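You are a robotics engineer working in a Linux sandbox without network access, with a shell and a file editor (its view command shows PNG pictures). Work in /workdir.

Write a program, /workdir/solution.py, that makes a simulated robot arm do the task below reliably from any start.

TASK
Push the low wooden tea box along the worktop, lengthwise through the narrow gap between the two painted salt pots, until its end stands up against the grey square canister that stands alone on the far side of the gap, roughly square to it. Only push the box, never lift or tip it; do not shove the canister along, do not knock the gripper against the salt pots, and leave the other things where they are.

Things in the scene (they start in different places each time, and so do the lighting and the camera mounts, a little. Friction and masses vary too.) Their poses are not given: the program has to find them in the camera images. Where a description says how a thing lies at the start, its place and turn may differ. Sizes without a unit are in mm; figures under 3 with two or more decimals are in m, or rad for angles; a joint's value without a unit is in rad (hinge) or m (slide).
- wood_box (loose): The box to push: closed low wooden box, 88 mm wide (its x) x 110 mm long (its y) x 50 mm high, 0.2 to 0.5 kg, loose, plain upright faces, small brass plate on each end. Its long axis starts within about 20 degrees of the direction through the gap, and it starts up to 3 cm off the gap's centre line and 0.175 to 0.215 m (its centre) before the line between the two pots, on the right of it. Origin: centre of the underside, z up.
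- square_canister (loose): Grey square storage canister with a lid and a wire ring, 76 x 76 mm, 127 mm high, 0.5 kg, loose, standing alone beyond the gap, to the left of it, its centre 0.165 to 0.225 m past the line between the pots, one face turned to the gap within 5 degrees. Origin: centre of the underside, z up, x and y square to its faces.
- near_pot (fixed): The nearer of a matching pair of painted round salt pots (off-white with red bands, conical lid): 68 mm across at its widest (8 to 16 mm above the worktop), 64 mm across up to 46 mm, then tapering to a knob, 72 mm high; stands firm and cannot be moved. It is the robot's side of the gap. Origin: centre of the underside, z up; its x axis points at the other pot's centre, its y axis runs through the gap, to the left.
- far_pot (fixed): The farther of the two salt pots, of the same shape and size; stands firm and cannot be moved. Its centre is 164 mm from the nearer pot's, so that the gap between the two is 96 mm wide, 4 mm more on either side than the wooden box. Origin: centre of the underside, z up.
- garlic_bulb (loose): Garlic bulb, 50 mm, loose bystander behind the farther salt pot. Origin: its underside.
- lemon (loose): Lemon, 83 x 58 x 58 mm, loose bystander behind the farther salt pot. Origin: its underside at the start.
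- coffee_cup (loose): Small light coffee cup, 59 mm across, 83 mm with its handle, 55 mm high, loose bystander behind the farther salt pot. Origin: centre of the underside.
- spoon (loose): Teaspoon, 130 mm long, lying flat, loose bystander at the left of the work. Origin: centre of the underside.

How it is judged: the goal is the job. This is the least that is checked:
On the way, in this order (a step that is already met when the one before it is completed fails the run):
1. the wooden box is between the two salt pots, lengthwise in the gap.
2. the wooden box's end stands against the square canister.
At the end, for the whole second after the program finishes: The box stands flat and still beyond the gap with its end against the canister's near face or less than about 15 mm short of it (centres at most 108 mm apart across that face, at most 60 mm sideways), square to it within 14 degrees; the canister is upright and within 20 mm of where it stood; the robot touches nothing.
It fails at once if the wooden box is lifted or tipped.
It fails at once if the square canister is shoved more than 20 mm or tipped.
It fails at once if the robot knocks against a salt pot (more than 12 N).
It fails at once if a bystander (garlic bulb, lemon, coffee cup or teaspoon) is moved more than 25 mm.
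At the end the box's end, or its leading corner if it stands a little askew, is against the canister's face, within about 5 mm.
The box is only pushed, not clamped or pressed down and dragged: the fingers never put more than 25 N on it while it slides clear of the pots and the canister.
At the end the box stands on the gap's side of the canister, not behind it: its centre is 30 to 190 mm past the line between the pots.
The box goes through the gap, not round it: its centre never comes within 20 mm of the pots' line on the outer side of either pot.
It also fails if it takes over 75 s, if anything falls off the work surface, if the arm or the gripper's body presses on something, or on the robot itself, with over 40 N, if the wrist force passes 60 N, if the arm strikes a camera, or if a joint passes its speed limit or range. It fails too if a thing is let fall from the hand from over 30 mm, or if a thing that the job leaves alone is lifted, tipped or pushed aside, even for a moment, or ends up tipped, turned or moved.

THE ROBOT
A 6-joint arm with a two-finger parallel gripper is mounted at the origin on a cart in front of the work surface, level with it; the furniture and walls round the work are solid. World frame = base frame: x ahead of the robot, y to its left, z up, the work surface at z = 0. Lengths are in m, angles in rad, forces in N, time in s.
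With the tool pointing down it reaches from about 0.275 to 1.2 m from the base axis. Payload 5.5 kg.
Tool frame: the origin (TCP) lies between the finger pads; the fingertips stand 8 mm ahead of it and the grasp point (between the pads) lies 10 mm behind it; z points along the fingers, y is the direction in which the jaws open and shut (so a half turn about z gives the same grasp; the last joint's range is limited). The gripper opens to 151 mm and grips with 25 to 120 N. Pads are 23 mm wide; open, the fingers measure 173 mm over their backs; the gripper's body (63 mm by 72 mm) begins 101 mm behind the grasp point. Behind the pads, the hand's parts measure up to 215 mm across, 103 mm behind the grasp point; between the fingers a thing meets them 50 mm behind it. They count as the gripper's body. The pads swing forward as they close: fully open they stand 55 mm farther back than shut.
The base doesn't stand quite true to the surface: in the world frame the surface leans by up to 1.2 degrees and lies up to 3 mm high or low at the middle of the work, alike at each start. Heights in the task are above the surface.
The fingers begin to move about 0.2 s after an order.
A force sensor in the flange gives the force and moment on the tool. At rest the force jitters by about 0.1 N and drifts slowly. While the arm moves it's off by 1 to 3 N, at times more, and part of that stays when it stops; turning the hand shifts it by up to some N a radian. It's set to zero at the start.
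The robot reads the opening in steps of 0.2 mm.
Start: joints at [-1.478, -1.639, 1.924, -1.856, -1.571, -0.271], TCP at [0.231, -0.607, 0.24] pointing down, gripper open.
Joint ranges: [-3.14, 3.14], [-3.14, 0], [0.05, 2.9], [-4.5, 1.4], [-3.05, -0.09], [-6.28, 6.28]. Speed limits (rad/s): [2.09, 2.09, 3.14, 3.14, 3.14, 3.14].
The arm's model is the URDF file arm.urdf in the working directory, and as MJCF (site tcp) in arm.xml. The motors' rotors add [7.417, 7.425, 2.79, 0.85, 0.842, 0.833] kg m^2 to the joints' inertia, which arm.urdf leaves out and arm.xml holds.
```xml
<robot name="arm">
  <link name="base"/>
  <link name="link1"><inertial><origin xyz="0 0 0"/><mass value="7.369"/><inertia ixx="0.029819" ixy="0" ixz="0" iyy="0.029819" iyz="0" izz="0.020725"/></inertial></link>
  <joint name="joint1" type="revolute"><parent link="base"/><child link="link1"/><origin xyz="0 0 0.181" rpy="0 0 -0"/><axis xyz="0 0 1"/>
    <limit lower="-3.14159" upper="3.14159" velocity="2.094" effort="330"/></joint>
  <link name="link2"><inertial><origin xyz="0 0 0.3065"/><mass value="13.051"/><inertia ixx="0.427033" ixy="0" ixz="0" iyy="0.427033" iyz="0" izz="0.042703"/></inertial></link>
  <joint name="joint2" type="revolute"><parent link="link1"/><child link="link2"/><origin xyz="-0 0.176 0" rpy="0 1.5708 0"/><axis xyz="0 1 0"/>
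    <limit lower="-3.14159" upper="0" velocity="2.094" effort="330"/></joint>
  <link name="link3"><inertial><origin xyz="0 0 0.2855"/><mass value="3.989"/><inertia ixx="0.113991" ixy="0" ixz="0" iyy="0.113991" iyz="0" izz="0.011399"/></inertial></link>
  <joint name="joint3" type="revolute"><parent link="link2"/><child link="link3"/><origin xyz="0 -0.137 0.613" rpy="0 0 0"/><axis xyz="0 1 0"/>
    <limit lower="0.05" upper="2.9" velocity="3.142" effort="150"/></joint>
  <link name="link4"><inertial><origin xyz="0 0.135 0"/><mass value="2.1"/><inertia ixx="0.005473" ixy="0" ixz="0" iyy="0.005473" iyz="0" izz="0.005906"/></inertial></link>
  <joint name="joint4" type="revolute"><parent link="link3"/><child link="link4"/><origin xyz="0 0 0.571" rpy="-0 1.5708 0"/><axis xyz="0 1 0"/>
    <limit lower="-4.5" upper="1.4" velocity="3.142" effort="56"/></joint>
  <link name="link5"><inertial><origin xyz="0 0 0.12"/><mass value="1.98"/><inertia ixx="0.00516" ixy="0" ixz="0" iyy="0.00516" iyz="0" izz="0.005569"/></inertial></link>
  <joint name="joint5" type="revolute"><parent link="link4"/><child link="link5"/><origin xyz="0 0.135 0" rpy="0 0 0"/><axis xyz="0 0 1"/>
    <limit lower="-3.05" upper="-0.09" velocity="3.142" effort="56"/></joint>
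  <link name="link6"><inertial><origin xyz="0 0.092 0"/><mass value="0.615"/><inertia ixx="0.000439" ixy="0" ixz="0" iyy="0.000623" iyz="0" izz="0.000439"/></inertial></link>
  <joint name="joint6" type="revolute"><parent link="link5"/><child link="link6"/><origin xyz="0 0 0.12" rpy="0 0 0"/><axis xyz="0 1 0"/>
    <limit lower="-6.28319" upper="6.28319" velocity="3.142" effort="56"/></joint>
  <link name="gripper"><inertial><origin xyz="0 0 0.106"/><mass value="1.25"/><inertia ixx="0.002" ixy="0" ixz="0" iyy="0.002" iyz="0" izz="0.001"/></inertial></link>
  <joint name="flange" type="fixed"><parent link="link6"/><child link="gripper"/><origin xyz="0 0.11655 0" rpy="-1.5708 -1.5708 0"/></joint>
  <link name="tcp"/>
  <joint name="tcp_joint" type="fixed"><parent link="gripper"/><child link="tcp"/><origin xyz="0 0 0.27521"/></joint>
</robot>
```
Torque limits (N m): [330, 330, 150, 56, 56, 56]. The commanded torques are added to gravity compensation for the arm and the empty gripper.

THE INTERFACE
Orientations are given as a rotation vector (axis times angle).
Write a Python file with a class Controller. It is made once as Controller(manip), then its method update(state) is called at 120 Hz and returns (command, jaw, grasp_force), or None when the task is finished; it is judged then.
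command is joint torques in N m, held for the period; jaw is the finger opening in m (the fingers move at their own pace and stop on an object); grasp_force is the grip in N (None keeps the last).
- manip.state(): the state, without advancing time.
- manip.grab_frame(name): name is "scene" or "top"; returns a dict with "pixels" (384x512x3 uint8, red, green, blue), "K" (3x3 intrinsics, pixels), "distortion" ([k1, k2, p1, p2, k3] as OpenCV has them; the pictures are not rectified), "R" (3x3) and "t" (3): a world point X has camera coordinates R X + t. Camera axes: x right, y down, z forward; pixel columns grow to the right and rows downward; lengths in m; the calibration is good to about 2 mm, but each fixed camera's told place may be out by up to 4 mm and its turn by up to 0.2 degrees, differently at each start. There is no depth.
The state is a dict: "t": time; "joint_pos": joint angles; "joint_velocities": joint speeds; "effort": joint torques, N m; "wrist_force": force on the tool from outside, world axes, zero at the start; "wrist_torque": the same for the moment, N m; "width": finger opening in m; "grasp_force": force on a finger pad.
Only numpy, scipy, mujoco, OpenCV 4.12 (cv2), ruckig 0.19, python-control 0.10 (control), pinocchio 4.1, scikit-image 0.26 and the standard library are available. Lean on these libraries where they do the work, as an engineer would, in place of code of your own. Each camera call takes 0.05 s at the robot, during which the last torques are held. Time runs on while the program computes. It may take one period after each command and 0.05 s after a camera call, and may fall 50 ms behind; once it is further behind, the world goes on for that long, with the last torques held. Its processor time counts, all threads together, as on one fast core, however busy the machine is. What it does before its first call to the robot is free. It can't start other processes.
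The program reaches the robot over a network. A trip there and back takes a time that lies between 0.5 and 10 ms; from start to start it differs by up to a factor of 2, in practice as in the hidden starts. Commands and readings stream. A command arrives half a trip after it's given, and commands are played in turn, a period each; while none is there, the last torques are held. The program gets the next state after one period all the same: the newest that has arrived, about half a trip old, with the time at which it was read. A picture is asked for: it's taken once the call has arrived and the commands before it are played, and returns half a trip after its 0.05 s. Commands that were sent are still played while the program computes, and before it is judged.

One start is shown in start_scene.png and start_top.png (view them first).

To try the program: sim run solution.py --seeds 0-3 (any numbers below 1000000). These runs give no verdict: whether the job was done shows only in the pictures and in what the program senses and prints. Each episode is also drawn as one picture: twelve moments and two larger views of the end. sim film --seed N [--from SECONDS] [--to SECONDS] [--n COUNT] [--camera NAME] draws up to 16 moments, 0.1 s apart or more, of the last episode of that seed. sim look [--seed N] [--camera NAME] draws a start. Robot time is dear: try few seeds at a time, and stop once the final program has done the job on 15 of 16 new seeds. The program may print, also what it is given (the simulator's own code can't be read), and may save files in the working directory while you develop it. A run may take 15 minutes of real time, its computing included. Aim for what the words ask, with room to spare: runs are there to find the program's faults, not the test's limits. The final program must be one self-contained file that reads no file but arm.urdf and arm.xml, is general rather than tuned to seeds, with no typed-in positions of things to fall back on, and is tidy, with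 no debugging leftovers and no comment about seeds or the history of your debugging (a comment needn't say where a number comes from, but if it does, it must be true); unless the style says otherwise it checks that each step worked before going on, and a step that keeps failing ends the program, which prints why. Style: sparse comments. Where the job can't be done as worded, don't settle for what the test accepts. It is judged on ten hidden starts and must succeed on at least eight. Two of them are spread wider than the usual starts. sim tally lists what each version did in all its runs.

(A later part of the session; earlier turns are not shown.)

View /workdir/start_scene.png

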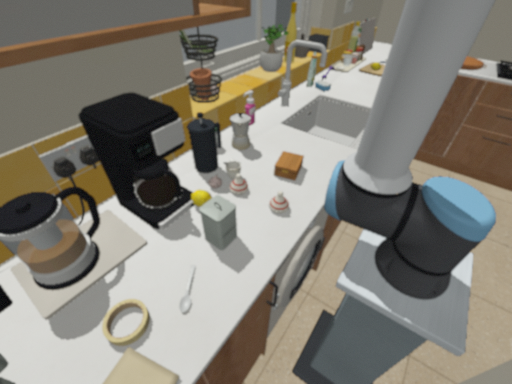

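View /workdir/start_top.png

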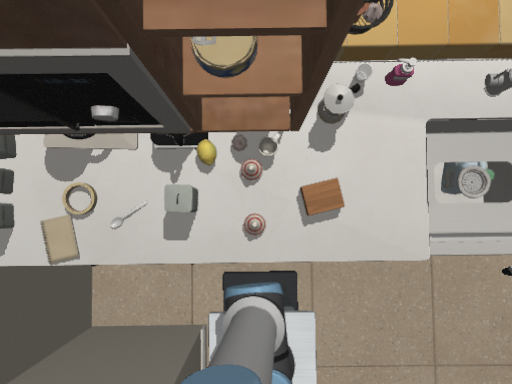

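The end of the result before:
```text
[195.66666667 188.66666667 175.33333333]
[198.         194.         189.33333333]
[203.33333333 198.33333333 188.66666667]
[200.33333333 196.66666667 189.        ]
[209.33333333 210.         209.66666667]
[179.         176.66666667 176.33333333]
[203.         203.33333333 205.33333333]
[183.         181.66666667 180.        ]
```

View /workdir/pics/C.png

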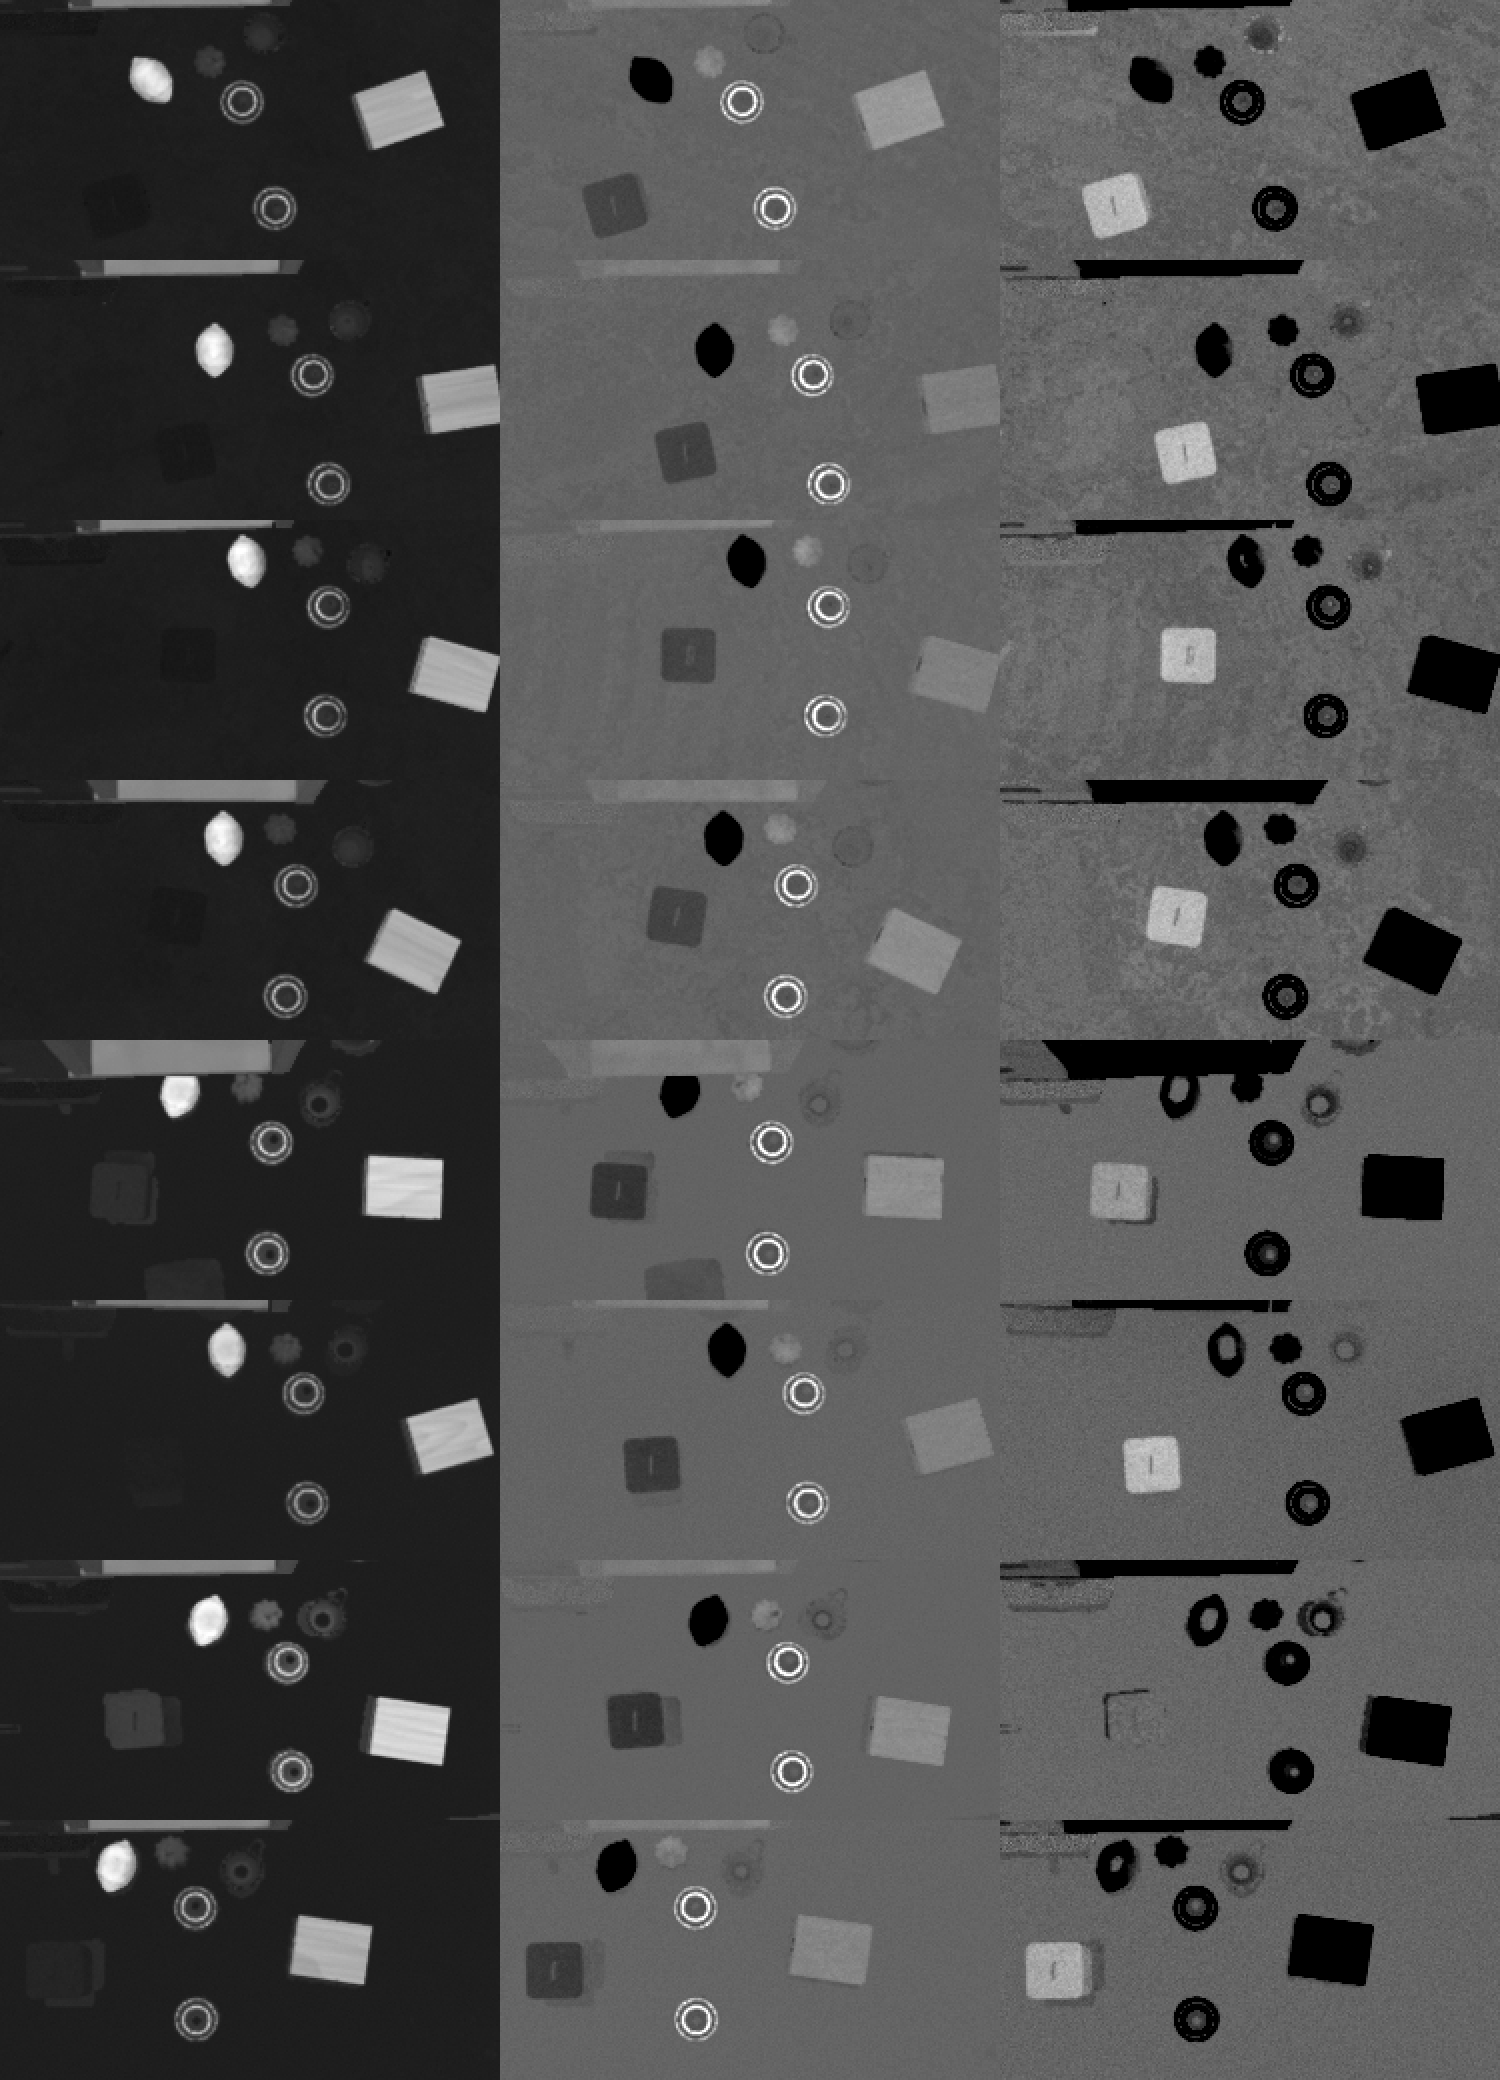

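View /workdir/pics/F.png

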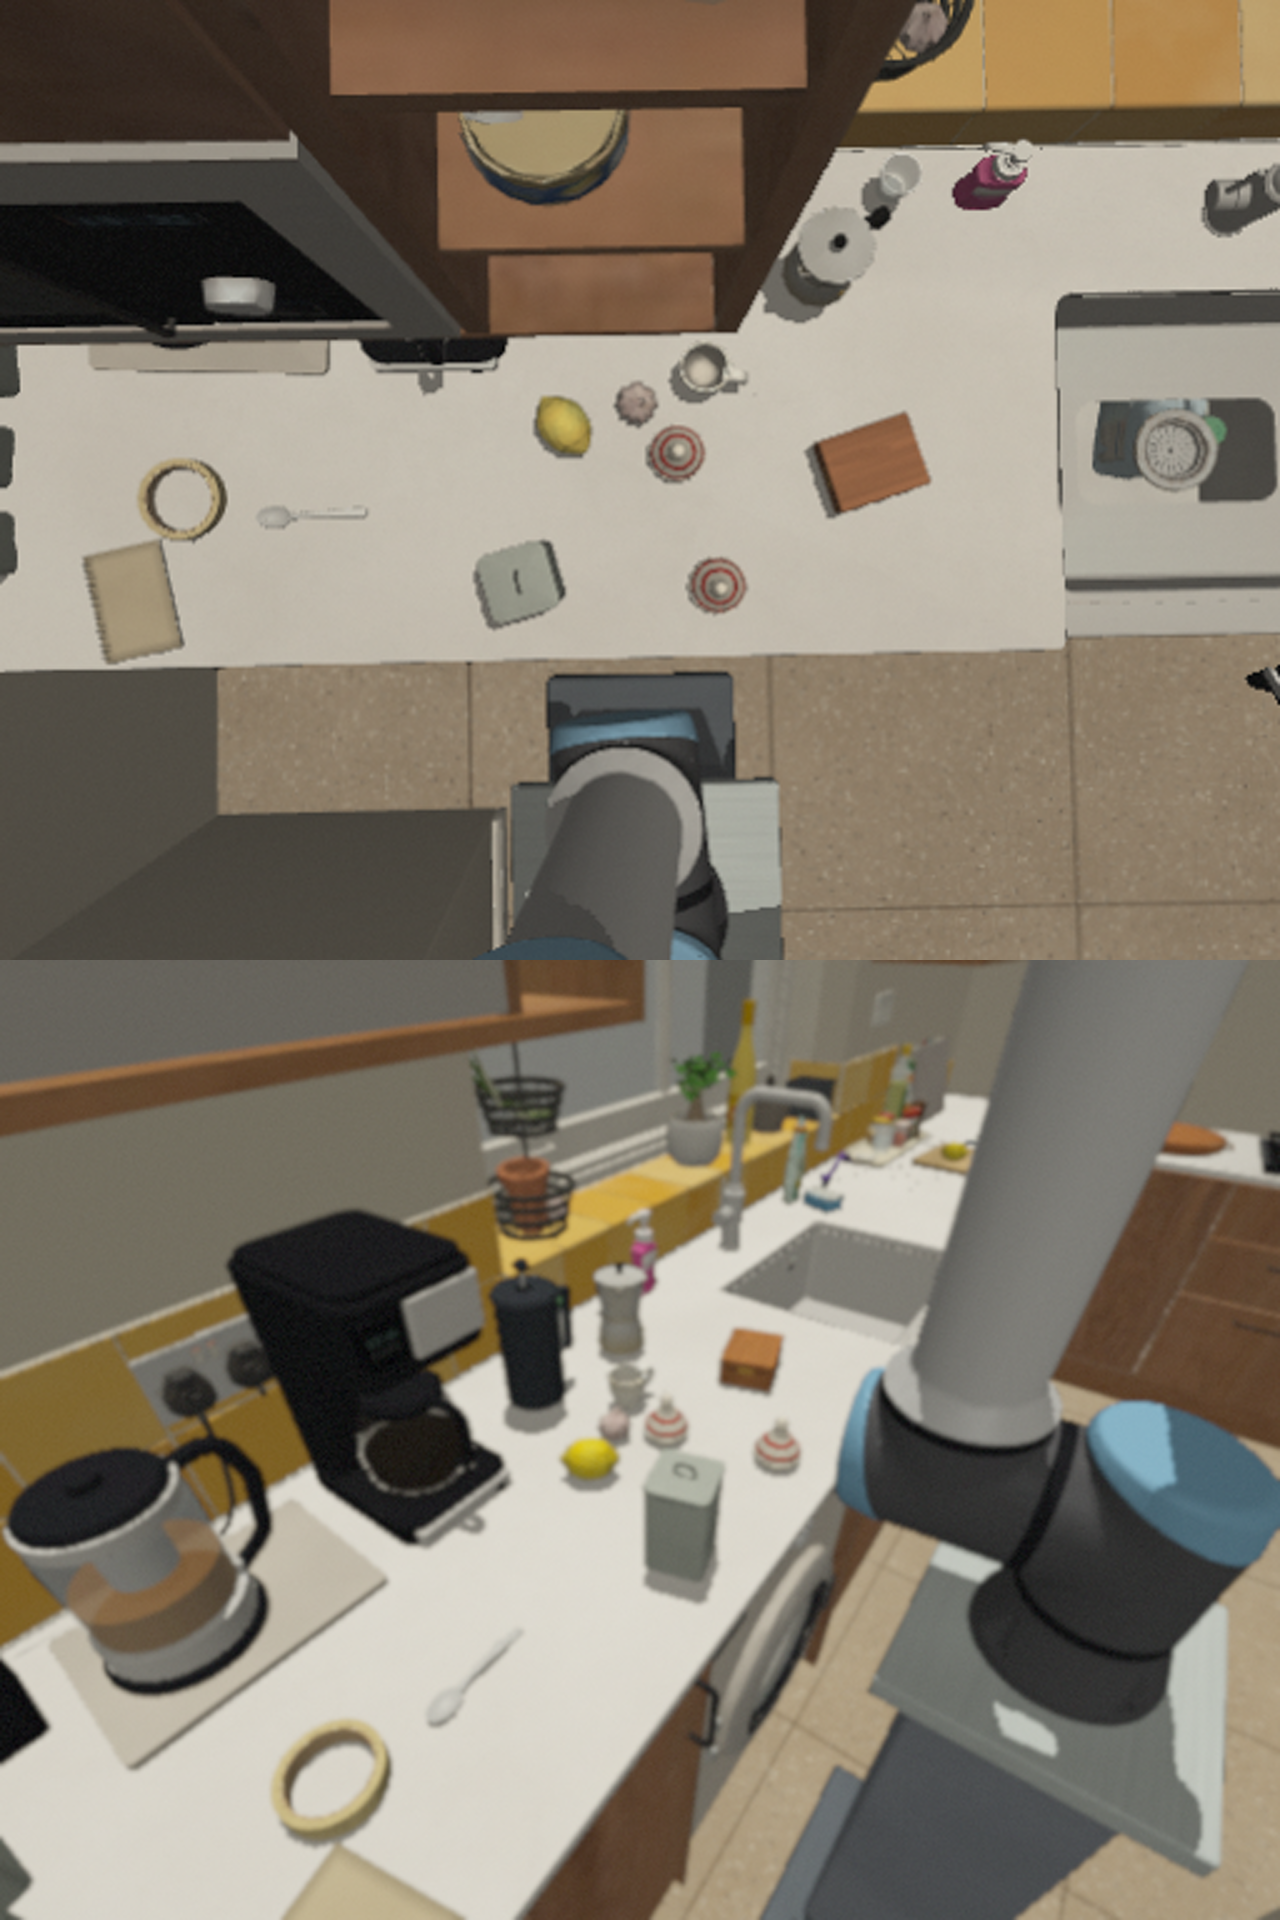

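```bash
cd /workdir; cat > calib.py <<'E'
import pickle,glob,cv2,numpy as np
from scipy.optimize import least_squares
from scipy.special import ndtr
D=[pickle.load(open(f,'rb')) for f in sorted(glob.glob('data/g_*'))]
def rays(f,uv):
    n=cv2.undistortPoints(np.asarray(uv,float).reshape(-1,1,2),f['K'],f['distortion']).reshape(-1,2)
    return -f['R'].T@f['t'], np.c_[n,np.ones(len(n))]@f['R']
def tri(f,a,g,b):
    A=np.zeros((3,3));B=np.zeros(3)
    for ff,p in((f,a),(g,b)):
        o,r=rays(ff,[p]);r=r[0]/np.linalg.norm(r);P=np.eye(3)-np.outer(r,r);A+=P;B+=P@o
    return np.linalg.solve(A,B)
def proj(f,X): return cv2.projectPoints(np.array(X,float).reshape(-1,3),cv2.Rodrigues(f['R'])[0],f['t'],f['K'],f['distortion'])[0].reshape(-1,2)
d=D[0]
print('shelf',tri(d['top'][0],(738/2.5,332/2.5),d['scene'][0],(643/2.5,60/2.5)))
def img(d,c):
    im=np.mean([f['pixels'] for f in d[c]],0); w=np.median(im[150:250,200:330].reshape(-1,3),0); return im/w
out=[]
for d in D:
    f=d['top'][0];n=img(d,'top');m=n[...,0]-2*n[...,1]+n[...,2]
    V,U=np.mgrid[:384,:512];o,r=rays(f,np.c_[U.ravel(),V.ravel()]);r=(r/r[:,2:]).reshape(384,512,3)
    P=lambda z,rr:(o+(z-o[2])*rr)[...,:2]
    k=np.hypot(*np.mgrid[-14:15,-14:15])*.00295;t=np.exp(-((k-.019)/.003)**2)+np.exp(-((k-.03)/.003)**2)
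    s=cv2.matchTemplate(np.pad(m,14).astype('f4'),t.astype('f4'),cv2.TM_CCOEFF_NORMED)
    pots=[]
    for i in range(3):
        v,u=np.unravel_index(s.argmax(),s.shape);sc=s[v,u];cv2.circle(s,(int(u),int(v)),12,-1,-1)
        if i==2: print('  third',sc);break
        c0=P(.03,r[v,u]);sel=np.linalg.norm(P(.03,r)-c0,axis=2)<.038;rr=r[sel];y=m[sel]
        def res(p):
            A=np.c_[np.exp(-((np.linalg.norm(P(.04,rr)-p[:2],axis=1)-p[4])/p[6])**2),np.exp(-((np.linalg.norm(P(.02,rr)-p[2:4],axis=1)-p[5])/p[7])**2),np.ones(len(y))]
            return A@np.linalg.lstsq(A,y,rcond=None)[0]-y
        p=least_squares(res,[*c0,*c0,.019,.03,.003,.003],x_scale=.001).x
        dz=(p[:2]-p[2:4]);print('  pot',round(sc,2),(p*1e3).round(1),'slope',r[v,u,:2].round(3),(dz*1e3).round(2));pots.append(p)
    print(' sep',np.linalg.norm(pots[0][:2]-pots[1][:2]),np.linalg.norm(pots[0][2:4]-pots[1][2:4]))
    g=cv2.blur(-m,(23,23))-cv2.blur(-m,(45,45))*0;g[:150]=0;g[260:]=0;g[:,:130]=0;g[:,260:]=0
    g[cv2.blur(n[...,0]-n[...,2],(35,35))>.05]=0
    v,u=np.unravel_index(g.argmax(),g.shape)
    z=.11;c0=P(z,r[v,u]);sel=np.linalg.norm(P(z,r)-c0,axis=2)<.065;X=P(z,r[sel]);y=-m[sel]
    def res(p):
        c,s_=np.cos(p[2]),np.sin(p[2]);q=np.abs((X-p[:2])@np.array([[c,-s_],[s_,c]]))-p[3:5]+p[5]
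        sd=np.linalg.norm(np.maximum(q,0),axis=1)+np.minimum(q.max(1),0)-p[5]
        A=np.c_[ndtr(-sd/.0015),np.ones(len(y))];return A@np.linalg.lstsq(A,y,rcond=None)[0]-y
    p=least_squares(res,[*c0,0,.038,.038,.008],x_scale=[.001,.001,.02,.001,.001,.001]).x
    print(' can',(p*1e3).round(1))
    g=d['scene'][0];S=6;im=cv2.resize(g['pixels'],None,fx=S,fy=S,interpolation=cv2.INTER_CUBIC)
    c,s_=np.cos(p[2]),np.sin(p[2]);sq=np.array([[1,1],[1,-1],[-1,-1],[-1,1]])*.038@np.array([[c,s_],[-s_,c]])+p[:2]
    def dr(X,col):cv2.polylines(im,[((proj(g,X)+.5)*S).astype('i4')],True,col)
    for zz in(0,z):dr(np.c_[sq,[zz]*4],(0,0,255))
    a=np.linspace(0,6.28,30)
    for q in pots:
        dr(np.c_[q[0]+q[4]*np.cos(a),q[1]+q[4]*np.sin(a),a*0+.04],(0,0,255));dr(np.c_[q[2]+q[5]*np.cos(a),q[3]+q[5]*np.sin(a),a*0+.02],(0,160,0))
    cc=(proj(g,[*(p[:2]+pots[0][:2]/2+pots[1][:2]/2)/2,.05])[0]*S).astype(int)
    out.append(im[cc[1]-250:cc[1]+250,cc[0]-300:cc[0]+340])
cv2.imwrite('pics/K.png',np.vstack([np.hstack(out[i:i+2]) for i in range(0,8,2)])[...,::-1])
E
python3 calib.py
```

View /workdir/pics/K.png

```text
shelf [ 0.60305116 -0.06920482  0.51436346]
  pot 0.83 [383.8 -86.1 383.3 -86.7  19.2  29.7   2.8   2.7] slope [0.063 0.073] [0.43 0.54]
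  pot 0.77 [541.3 -40.9 541.6 -41.2  19.2  29.8   2.8   2.5] slope [-0.058  0.039] [-0.39  0.3 ]
  third 0.44613674
 sep 0.16385125024413064 0.16469880736148468
 can [397.5 139.  265.5  38.2  39.6  13.3]
  pot 0.83 [ 532.7 -138.3  532.7 -138.9   19.1   29.7    2.8    2.6] slope [-0.049  0.105] [0.03 0.57]
  pot 0.77 [ 369.8 -160.4  369.2 -161.1   19.1   29.7    2.9    2.6] slope [0.073 0.121] [0.53 0.72]
  third 0.44570488
 sep 0.1644005714463916 0.1649202154915165
 can [421.9  49.5 203.6  38.3  38.4  11.6]
  pot 0.74 [ 575.4 -166.5  575.8 -167.2   19.2   29.8    2.8    2.7] slope [-0.092  0.126] [-0.39  0.68]
  pot 0.74 [ 411.6 -156.3  411.2 -156.8   19.2   29.8    2.8    2.7] slope [0.031 0.119] [0.39 0.54]
  third 0.43664593
 sep 0.16413361671345036 0.16492394544460076
 can [504.9  44.4 -46.6  38.3  38.5  11.5]
  pot 0.83 [ 568.1 -100.6  568.4 -101.2   19.2   29.8    2.7    2.6] slope [-0.079  0.093] [-0.28  0.59]
  pot 0.81 [404.6 -84.9 404.2 -85.3  19.   29.9   2.8   2.7] slope [0.046 0.081] [0.47 0.4 ]
  third 0.45873514
 sep 0.16420076647258794 0.16495949942917187
 can [ 517.9   72.6 -154.7   38.3   38.6   11.8]
  pot 0.71 [413.1 -76.4 412.7 -76.6  19.2  29.9   2.6   2.4] slope [0.041 0.065] [0.4  0.28]
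  pot 0.7 [576.2 -87.8 576.6 -88.3  19.1  29.8   2.6   2.6] slope [-0.083  0.074] [-0.34  0.47]
  third 0.47043294
 sep 0.16353352382803366 0.1642822829448849
 can [508.4 130.4 -92.   38.2  38.2  10.8]
  pot 0.81 [ 569.8 -135.1  570.4 -135.8   19.    29.9    2.9    2.7] slope [-0.089  0.094] [-0.55  0.69]
  pot 0.79 [ 405.7 -143.7  405.6 -144.4   19.2   30.     2.8    2.7] slope [0.034 0.1  ] [0.13 0.68]
  third 0.42845
 sep 0.1643483105157257 0.16502729159535165
 can [457.   84.4  97.2  38.2  38.4  11.5]
  pot 0.77 [ 397.1 -108.6  396.8 -109.2   19.1   29.9    2.7    2.6] slope [0.033 0.088] [0.29 0.6 ]
  pot 0.73 [ 560.9 -106.5  561.2 -107.2   19.1   29.9    2.8    2.7] slope [-0.09   0.087] [-0.31  0.71]
  third 0.4172014
 sep 0.16377011286144705 0.1643648187118573
 can [475.1 116.4  65.   38.1  38.7  12.3]
  pot 0.8 [570.9  11.6 571.4  11.7  19.2  29.9   2.7   2.5] slope [-0.079  0.006] [-0.56 -0.1 ]
  pot 0.75 [406.9  13.  406.4  13.   19.2  29.9   2.6   2.5] slope [0.046 0.006] [ 0.52 -0.08]
  third 0.42390475
 sep 0.1639630081975084 0.16503933561431827
 can [481.  205.7  -2.2  38.4  38.9  12.4]
```

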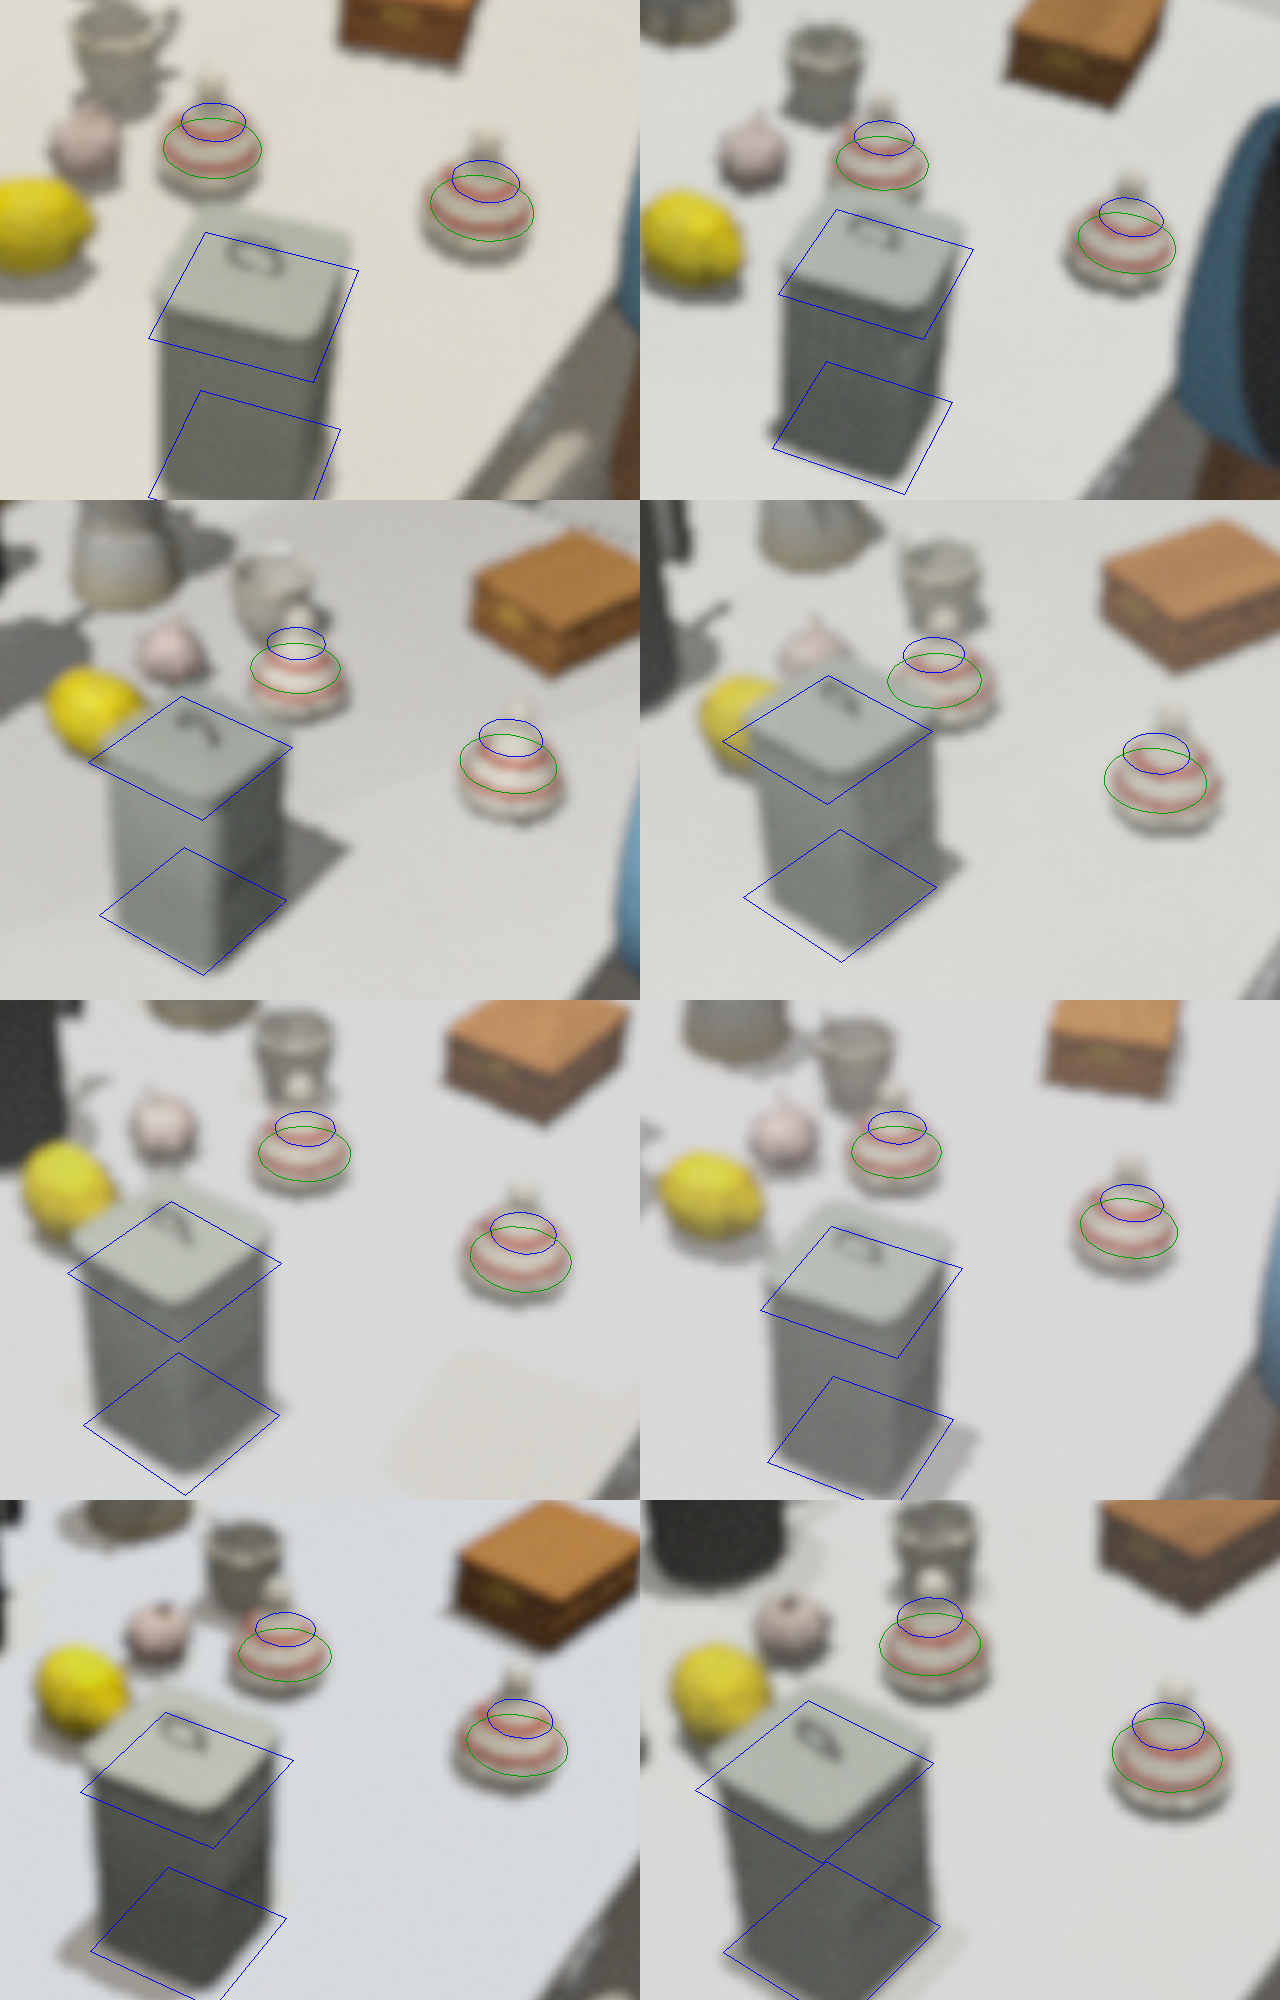

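```bash
cd /workdir; cat > solution.py <<'E'
"""Push the tea box through the gap between the salt pots and up to the canister.

Two spread fingertips push the box's rear face in short strokes, each planned from a
new picture. The hand leans back so that the top camera keeps the box in view.
Planar poses are arrays (x, y, heading); the gap frame has x along the way through.
"""
import cv2
import mujoco
import numpy as np
from scipy.ndimage import map_coordinates
from scipy.optimize import least_squares
from scipy.spatial.transform import Rotation
from scipy.special import ndtr

DT = 1 / 120

BOX_HALF, BOX_HEIGHT = np.array([0.055, 0.044]), 0.050
CAN_HALF, CAN_HEIGHT, CAN_ROUNDING = np.array([0.038, 0.038]), 0.125, 0.011
POT_SPACING, POT_RADIUS = 0.164, 0.034
POT_RINGS = ((0.0191, 0.040), (0.0297, 0.026))  # radius and height of the red bands

LEAN = np.radians(22)
PUSH_HEIGHT, HOVER_HEIGHT = 0.023, 0.13
JAW_STEER, JAW_GAP = 0.052, 0.030
PAD_HALF_WIDTH, TIP_AHEAD, FINGER_LINK = 0.0115, 0.008, 0.080
STROKE, RELEASE = 0.022, 0.002
ALIGNED_AT = -0.085
MAX_DRIFT, MAX_LEVER = 0.45, 0.026
FORCE_LIMIT = 11.0
TIME_LIMIT = 66.0

KP, KD, KI = 400.0, 32.0, 2000.0
FRICTION = np.zeros(6)


class Failure(Exception):
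    pass


def rot(angle):
    c, s = np.cos(angle), np.sin(angle)
    return np.array([[c, -s], [s, c]])


def compose(frame, pose):
    return np.array([*(frame[:2] + rot(frame[2]) @ pose[:2]), frame[2] + pose[2]])


def relative(frame, pose):
    return np.array([*((pose[:2] - frame[:2]) @ rot(frame[2])), pose[2] - frame[2]])


def ahead(pose, distance):
    return compose(pose, (distance, 0.0, 0.0))


def rectangle_distance(points, pose, half, rounding=0.0):
    """Signed distance of points from a rounded rectangle."""
    q = np.abs((points - pose[:2]) @ rot(pose[2])) - half + rounding
    return np.hypot(*np.maximum(q, 0).T) + np.minimum(np.maximum(*q.T), 0) - rounding


def face_gap(box, can):
    """Clearance between the box's leading end and the canister's near face."""
    def separation(a, half_a, b, half_b):
        r = relative(a, b)
        return abs(r[0]) - half_a[0] - half_b @ np.abs([np.cos(r[2]), np.sin(r[2])])

    flat = CAN_HALF - (0, CAN_ROUNDING)
    return max(separation(box, BOX_HALF, can, flat), separation(can, flat, box, BOX_HALF))


class TopCamera:
    """Finds things by fitting their known shapes to colour channels of the top view."""

    def __init__(self, manip):
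        self.manip = manip
        frame = manip.grab_frame("top")
        self.K, self.distortion, self.R, self.t = (
            np.asarray(frame[k], float) for k in ("K", "distortion", "R", "t"))
        self.centre = -self.R.T @ self.t
        rgb = frame["pixels"].astype(np.float32)
        rows, cols = np.indices(rgb.shape[:2], dtype=float)
        xy = cv2.undistortPoints(np.dstack([cols, rows]).reshape(-1, 1, 2), self.K, self.distortion)
        rays = np.c_[xy[:, 0], np.ones(len(xy))] @ self.R
        self.slopes = (rays[:, :2] / rays[:, 2:]).reshape(*rows.shape, 2)
        self.pixel_size = self.centre[2] / self.K[0, 0]
        darkest = rgb.min(axis=2)
        self.white = np.median(rgb[darkest >= np.percentile(darkest, 80)], axis=0)

    def capture(self, count=1):
        rgb = sum(self.manip.grab_frame("top")["pixels"].astype(np.float32) for _ in range(count))
        r, g, b = cv2.split(rgb / (count * self.white))
        self.warm, self.red = r - b, r - 2 * g + b

    def on_plane(self, slopes, height):
        return self.centre[:2] + (height - self.centre[2]) * slopes

    def project(self, points, height):
        world = np.c_[points, np.full(len(points), height)]
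        return cv2.projectPoints(world, cv2.Rodrigues(self.R)[0], self.t, self.K, self.distortion)[0][:, 0]

    def window(self, point, height, radius):
        u, v = self.project([point[:2]], height)[0].round().astype(int)
        n = int(radius / self.pixel_size)
        return np.s_[max(v - n, 0):v + n + 1, max(u - n, 0):u + n + 1]

    def find_gap(self):
        """The gap frame, from the best pair of ringed pots at the right spacing."""
        radii = np.hypot(*np.mgrid[-14:15, -14:15]) * self.pixel_size
        template = sum(np.exp(-((radii - r) / 0.003) ** 2) for r, _ in POT_RINGS)
        score = cv2.matchTemplate(np.pad(self.red, 14), template.astype(np.float32), cv2.TM_CCOEFF_NORMED)
        peaks = (score > 0.5) & (score == cv2.dilate(score, np.ones((15, 15))))
        order = np.argsort(-score[peaks])[:5]
        pots = [self.fit_pot(p) for p in self.on_plane(self.slopes[peaks][order], POT_RINGS[0][1])]
        for i, a in enumerate(pots):
            for b in pots[:i]:
                if abs(np.linalg.norm(a - b) - POT_SPACING) < 0.004:
                    near, far = self.pots = sorted((a, b), key=np.linalg.norm)
                    dx, dy = far - near
                    return np.array([*(near + far) / 2, np.arctan2(dy, dx) + np.pi / 2])
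        raise Failure("the two salt pots are not in view")

    def fit_pot(self, guess):
        window = self.window(guess, POT_RINGS[0][1], 0.04)
        slopes, seen = self.slopes[window].reshape(-1, 2), self.red[window].ravel()
        inside = np.linalg.norm(self.on_plane(slopes, POT_RINGS[0][1]) - guess, axis=1) < 0.038
        slopes, seen = slopes[inside], seen[inside]

        def residual(centre):
            rings = [np.exp(-((np.linalg.norm(self.on_plane(slopes, z) - centre, axis=1) - r) / 0.0027) ** 2)
                     for r, z in POT_RINGS]
            basis = np.column_stack([*rings, np.ones(len(seen))])
            return basis @ np.linalg.lstsq(basis, seen, rcond=None)[0] - seen

        return least_squares(residual, guess, x_scale=0.001).x

    def strongest_patch(self, channel, gap, along, height, size):
        """Pose, square to the gap, of the strongest patch in a stretch of the lane."""
        n = int(size / self.pixel_size) | 1
        points = self.on_plane(self.slopes, height)
        s, e = np.moveaxis((points - gap[:2]) @ rot(gap[2]), 2, 0)
        lane = (s > along[0]) & (s < along[1]) & (np.abs(e) < 0.08)
        return np.array([*points[lane][cv2.blur(channel, (n, n))[lane].argmax()], gap[2]])

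    def fit_block(self, channel, usable, guess, half, height, rounding):
        """Pose of an upright block, and the share of its outline that fits."""
        window = self.window(guess, height, np.linalg.norm(half) + 0.03)
        keep = usable[window]
        slopes, seen = self.slopes[window][keep], channel[window][keep]
        top = self.on_plane(slopes, height)
        distance = rectangle_distance(top, guess, half, rounding)
        if np.count_nonzero(distance < 0) < 100:
            return guess, 0.0
        outside = np.median(seen[distance > 0])
        level = np.median(seen[distance < 0]) - outside
        if level < 0.02:
            return guess, 0.0
        shape = np.clip((seen[::3] - outside) / level, 0, 1)
        pose = least_squares(
            lambda p: ndtr(-rectangle_distance(top[::3], p, half, rounding) / 0.003) - shape,
            guess, x_scale=[0.001, 0.001, 0.02], ftol=1e-3, max_nfev=25).x

        # Each outline pixel is scaled by the face just inside it, which cancels grain and shadows.
        band = np.abs(rectangle_distance(top, pose, half, rounding)) < 0.006
        if np.count_nonzero(band) < 100:
            return guess, 0.0
        slopes, seen, top = slopes[band], seen[band], top[band]
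        inset = half - 0.005 - rounding / 3
        inner = np.clip((top - pose[:2]) @ rot(pose[2]), -inset, inset) @ rot(pose[2]).T + pose[:2]
        local = map_coordinates(channel, self.project(inner, height).T[::-1], order=1) - outside
        local = np.maximum(local, 0.3 * level)
        foot = self.on_plane(slopes, 0.0)

        def residual(p):
            face, base = (ndtr(-rectangle_distance(x, p, half, rounding) / 0.0015) for x in (top, foot))
            sides = p[3] * level * np.maximum(base - face, 0)
            return np.r_[face + (sides + outside - seen) / local, p[3] - 0.3]

        fit = least_squares(residual, [*pose, 0.3], x_scale=[0.001, 0.001, 0.02, 0.3],
                            loss="soft_l1", f_scale=0.1, ftol=1e-4, max_nfev=25)
        return fit.x[:3], np.mean(np.abs(fit.fun) < 0.3)

    def locate_box(self, guess):
        usable = np.ones(self.warm.shape, np.uint8)
        for u, v in self.project(self.pots, POT_RINGS[1][1]).round().astype(int):
            cv2.circle(usable, (int(u), int(v)), round(POT_RADIUS / self.pixel_size), 0, -1)
        return self.fit_block(self.warm, usable > 0, guess, BOX_HALF, BOX_HEIGHT, 0.0)

    def uncoloured(self):
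        return cv2.dilate(np.abs(self.warm), np.ones((3, 3))) < 0.15

    def locate_canister(self, guess):
        return self.fit_block(-self.red, self.uncoloured(), guess, CAN_HALF, CAN_HEIGHT, CAN_ROUNDING)

    def survey(self):
        """Poses of the gap, the box and the canister."""
        self.capture(4)
        gap = self.find_gap()
        wood = self.warm * (self.red > -0.1)
        guess = self.strongest_patch(wood, gap, (-0.28, -0.12), BOX_HEIGHT, 2 * BOX_HALF[1])
        box, box_fit = max((self.locate_box(guess + (0, 0, turn)) for turn in (-0.35, 0, 0.35)),
                           key=lambda found: found[1])
        guess = self.strongest_patch(-self.red * self.uncoloured(), gap, (0.12, 0.28), CAN_HEIGHT, 2 * CAN_HALF[1])
        can, can_fit = self.locate_canister(guess)
        if box_fit < 0.85:
            raise Failure("the box is not in view")
        if can_fit < 0.75:
            raise Failure("the canister is not in view")
        return gap, box, can


def stroke_step(length, drift, lever):
    """The box's move in its own frame for a push with this sideways slope and contact point.

    Quasi-static model of a box that stands on its corners.
    """
    turn = -length * (BOX_HALF[0] * drift + lever) / BOX_HALF[0] ** 2
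    return np.array([*(rot(turn / 2) @ (length, length * drift)), turn])


def plan_stroke(box, can, length, count=6):
    """First of a sequence of strokes that centres the box and then squares it to the canister.

    Poses are in the gap frame.
    """
    finish = can[0] - CAN_HALF[0] - BOX_HALF[0]
    stations = box[0] + length * np.arange(1, count + 1)
    weights = np.interp(stations, [ALIGNED_AT - 0.035, ALIGNED_AT], [15.0, 400.0])
    headings = np.interp(stations, [0.025, max(finish - 0.01, 0.06)], [0.0, can[2]])

    def residual(controls):
        pose, errors = box, []
        for (drift, lever), heading in zip(controls.reshape(-1, 2), headings):
            pose = compose(pose, stroke_step(length, drift, lever))
            swing = BOX_HALF[0] * np.sin(pose[2])
            errors.append((pose[1] - swing, pose[1] + swing - 2 * BOX_HALF[0] * np.sin(heading)))
        return np.r_[(weights[:, None] * errors).ravel(), controls / limits]

    limits = np.tile([MAX_DRIFT, MAX_LEVER], count)
    controls = least_squares(residual, 0 * limits, bounds=(-limits, limits), x_scale=limits,
                             ftol=1e-3, max_nfev=12).x
    return stroke_step(length, *controls[:2])


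class Arm:
    """Kinematics and a computed-torque joint servo."""

    def __init__(self, q):
        self.model = mujoco.MjModel.from_xml_path("arm.xml")
        self.data = mujoco.MjData(self.model)
        self.site = self.model.site("tcp").id
        self.integral = np.zeros(6)
        self.aim(q)

    def aim(self, q, speed=0.0, acceleration=0.0):
        self.target, self.speed, self.acceleration = np.array(q), speed, acceleration

    def tool(self, q):
        self.data.qpos[:] = q
        mujoco.mj_kinematics(self.model, self.data)
        mujoco.mj_comPos(self.model, self.data)
        return self.data.site_xpos[self.site].copy(), self.data.site_xmat[self.site].reshape(3, 3).copy()

    def solve(self, position, orientation, q):
        jacobian = np.zeros((6, 6))
        for _ in range(50):
            p, R = self.tool(q)
            error = np.r_[position - p, Rotation.from_matrix(orientation @ R.T).as_rotvec()]
            if np.linalg.norm(error) < 1e-6:
                return q
            mujoco.mj_jacSite(self.model, self.data, jacobian[:3], jacobian[3:], self.site)
            step = np.linalg.solve(jacobian, error)
            q = q + step / max(1.0, np.abs(step).max() / 0.3)
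        raise Failure("a pose is out of the arm's reach")

    def torque(self, q, speed):
        error = self.target - q
        self.integral = np.clip(self.integral + KI * error * DT, -5.0, 5.0)
        self.tool(q)
        mujoco.mj_crb(self.model, self.data)
        wanted = self.acceleration + KP * error + KD * (self.speed - speed) + self.integral
        torque = np.zeros(6)
        mujoco.mj_mulM(self.model, self.data, torque, wanted)
        return torque + FRICTION * np.tanh(self.speed / 0.004)


class Controller:
    def __init__(self, manip):
        self.manip = manip
        self.state = manip.state()
        self.arm = Arm(self.state["joint_pos"])
        self.jaw = JAW_STEER
        self.force = np.zeros(3)
        self.steps = self.run()

    def update(self, state):
        self.state = state
        self.force += 0.25 * (np.asarray(state["wrist_force"]) - self.force)
        try:
            next(self.steps)
        except StopIteration:
            return None
        return self.arm.torque(state["joint_pos"], state["joint_velocities"]), self.jaw, 25.0

    def tip_offset(self):
        """The middle of the fingertips' leading edges in the tool frame."""
        swing = FINGER_LINK - np.sqrt(FINGER_LINK ** 2 - (self.jaw / 2) ** 2)
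        return np.array([PAD_HALF_WIDTH, 0.0, TIP_AHEAD - swing])

    def joints_for(self, tips, height, q):
        orientation = Rotation.from_euler("ZYX", [tips[2], -LEAN, np.pi]).as_matrix()
        return self.arm.solve(np.r_[tips[:2], height] - orientation @ self.tip_offset(), orientation, q)

    def tips(self):
        p, R = self.arm.tool(self.state["joint_pos"])
        return np.array([*(p + R @ self.tip_offset())[:2], np.arctan2(R[1, 0], R[0, 0]) % (2 * np.pi)])

    def wait(self, duration):
        end = self.state["t"] + duration
        while self.state["t"] < end:
            yield

    def move(self, tips, duration, height=PUSH_HEIGHT, stop=None):
        """Minimum-jerk joint move; returns True if stop() cut it short."""
        start = self.arm.target
        span = self.joints_for(tips, height, start) - start
        yield
        t0 = self.state["t"]
        while (u := (self.state["t"] - t0) / duration) < 1:
            if stop and stop():
                self.arm.aim(self.state["joint_pos"])
                return True
            self.arm.aim(start + span * u ** 3 * (10 - 15 * u + 6 * u * u),
                         span * 30 * (u * (1 - u)) ** 2 / duration,
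                         span * 60 * u * (1 - u) * (1 - 2 * u) / duration ** 2)
            yield
        self.arm.aim(start + span)
        return False

    def guarded_move(self, tips, duration, height=PUSH_HEIGHT):
        rest = self.force.copy()
        if (yield from self.move(tips, duration, height, lambda: np.linalg.norm(self.force - rest) > FORCE_LIMIT)):
            raise Failure("the fingers met something that does not give")

    def look(self, guess):
        for _ in range(3):
            self.camera.capture()
            yield
            box, fit = self.camera.locate_box(guess)
            yield
            if fit > 0.75:
                return box
        raise Failure("lost sight of the box")

    def behind(self, box, clearance=0.0):
        return ahead(box, -self.standoff - clearance)

    def approach(self):
        """Set the fingers down behind the box and step forward until it is seen to move."""
        yield from self.move(self.behind(self.box, 0.03), 2.5, HOVER_HEIGHT)
        yield from self.wait(0.2)
        yield from self.guarded_move(self.behind(self.box, 0.03), 1.5)
        self.lowered = True
        start = yield from self.look(self.box)
        for clearance in np.arange(0.007, -0.018, -0.003):
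            yield from self.guarded_move(self.behind(start, clearance), 0.9 if clearance > 0.006 else 0.35)
            yield from self.wait(0.1)
            self.box = yield from self.look(start)
            if relative(start, self.box)[0] > 0.001:
                self.standoff = -relative(self.box, self.tips())[0]
                yield from self.move(self.behind(self.box, RELEASE), 0.3)
                return
        raise Failure("the box does not move when pushed")

    def stroke(self, step):
        """Push the box by step, let go of it, and see where it is."""
        start, goal = self.box, compose(self.box, step)
        yield from self.guarded_move(self.behind(start), 0.35)
        yield from self.guarded_move(self.behind(goal), 0.9)
        yield from self.wait(0.05)
        tips = self.tips()
        yield from self.move(ahead(tips, -RELEASE), 0.25)
        self.box = yield from self.look(goal)
        if relative(start, self.box)[0] < 0.3 * step[0]:
            raise Failure("the box does not follow the fingers")
        self.standoff += 0.5 * (-relative(self.box, tips)[0] - self.standoff)

    def push_through(self):
        can = relative(self.gap, self.can)
        while (room := face_gap(self.box, self.can) - 0.007) > 0.003:
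            if self.state["t"] > TIME_LIMIT:
                raise Failure("out of time")
            box = relative(self.gap, self.box)
            if box[0] > -0.03 and self.jaw != JAW_GAP:
                self.jaw = JAW_GAP
                yield from self.move(self.behind(self.box, 0.005), 0.3)
                yield from self.wait(0.5)
            step = plan_stroke(box, can, room / np.ceil(room / STROKE))
            yield from self.stroke(step)

    def dock(self):
        yield from self.guarded_move(self.behind(self.box), 0.35)
        yield from self.guarded_move(self.behind(self.box, -face_gap(self.box, self.can) - 0.003), 3.0)
        yield from self.move(ahead(self.tips(), -RELEASE), 0.25)
        self.box = yield from self.look(self.box)
        can, fit = self.camera.locate_canister(self.can)
        print(face_gap(self.box, can), relative(self.can, can), fit)

    def withdraw(self):
        clear = ahead(self.tips(), -0.012)
        yield from self.move(clear, 0.5)
        yield from self.move(clear, 1.2, HOVER_HEIGHT)
        yield from self.wait(0.2)

    def run(self):
        self.lowered = False
        self.standoff = BOX_HALF[0]
        try:
            self.camera = TopCamera(self.manip)
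            self.gap, self.box, self.can = self.camera.survey()
            yield
            yield from self.approach()
            yield from self.push_through()
            yield from self.dock()
        except Failure as failure:
            print(f"Giving up: {failure}.")
        if self.lowered:
            yield from self.withdraw()
E
cat > offline.py <<'E'
import pickle,glob,time,numpy as np,solution as S
np.set_printoptions(precision=1,suppress=True,linewidth=200)
U=np.array([1e3,1e3,57.3])
class M:
    def __init__(s,d):s.d=d;s.i=0
    def grab_frame(s,c): s.i+=1;return s.d[c][s.i%3]
    def state(s): return s.d['st']
for f in sorted(glob.glob('data/g_*')):
    m=M(pickle.load(open(f,'rb')));t=time.process_time();c=S.TopCamera(m);g,b,k=c.survey();t1=time.process_time()
    c.capture();b2,fb=c.locate_box(b+[.005,-.004,.1]);t2=time.process_time();k2,fk=c.locate_canister(k+[.003,0,0])
    t3=time.process_time();S.plan_stroke(S.relative(g,b),S.relative(g,k),.022);t4=time.process_time()
    C=S.Controller(m);C.standoff=.055
    print(g*U,S.relative(g,b)*U,S.relative(g,k)*U,(b2-b)*U,(k2-k)*U,'%.2f %.2f  t %.3f %.3f %.3f'%(fb,fk,t1-t,t2-t1,t4-t3),C.joints_for(C.behind(b,.03),.13,C.arm.target))
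E
python3 offline.py
```

```text
[462.5 -63.6 106. ] [-212.8   -2.9    2. ] [211.9   6.3  -0.8] [ 0.  0. -0.] [-0.1  0.   0.1] 0.95 0.95  t 0.735 0.045 0.039 [-0.9 -1.4  1.8 -1.6 -1.4 -2.8]
[ 451.2 -149.4   97.7] [-210.2  -14.     0.6] [200.3   1.7   4.1] [-0. -0.  0.] [-0.   0.2 -0.1] 0.97 0.99  t 0.666 0.034 0.047 [-1.1 -1.3  1.8 -1.6 -1.4 -2.8]
[ 493.4 -161.3   86.4] [-188.3   13.8  -14.1] [205.2   2.    0.9] [ 0. -0. -0.] [ 0.  -0.  -0.2] 0.98 0.98  t 0.687 0.032 0.047 [-1.2 -1.5  2.  -1.7 -1.3 -2.5]
[486.3 -92.7  84.5] [-176.6   -2.6  -19.9] [166.8 -15.1  -3.3] [ 0. -0. -0.] [ 0.   0.1 -0.2] 0.99 0.98  t 0.644 0.022 0.049 [-1.2 -1.6  2.1 -1.8 -1.3 -2.4]
[494.6 -82.1  86. ] [-192.   -22.    -0.9] [211.6   1.6  -1.3] [ 0.  0. -0.] [-0.  -0.   0.1] 0.99 0.98  t 0.684 0.036 0.058 [-1.1 -1.5  1.9 -1.7 -1.4 -2.6]
[ 487.8 -139.4   93. ] [-210.1  -10.5   14.1] [224.1  19.2   2.5] [ 0. -0. -0.] [-0.   0.1 -0. ] 0.99 1.00  t 0.704 0.041 0.042 [-1.  -1.3  1.7 -1.6 -1.5 -2.9]
[ 479.  -107.6   90.7] [-173.9   27.   -10.6] [223.2   1.4   3. ] [ 0.  0. -0.] [-0.   0.  -0.1] 0.98 0.99  t 0.700 0.041 0.050 [-1.2 -1.5  2.  -1.7 -1.4 -2.6]
[488.9  12.3  89.5] [-195.5  -17.6   -8.9] [191.5   9.6   0.4] [ 0. -0.  0.] [-0.  -0.1  0.2] 0.99 0.98  t 0.684 0.040 0.072 [-1.  -1.6  2.1 -1.8 -1.3 -2.5]
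```

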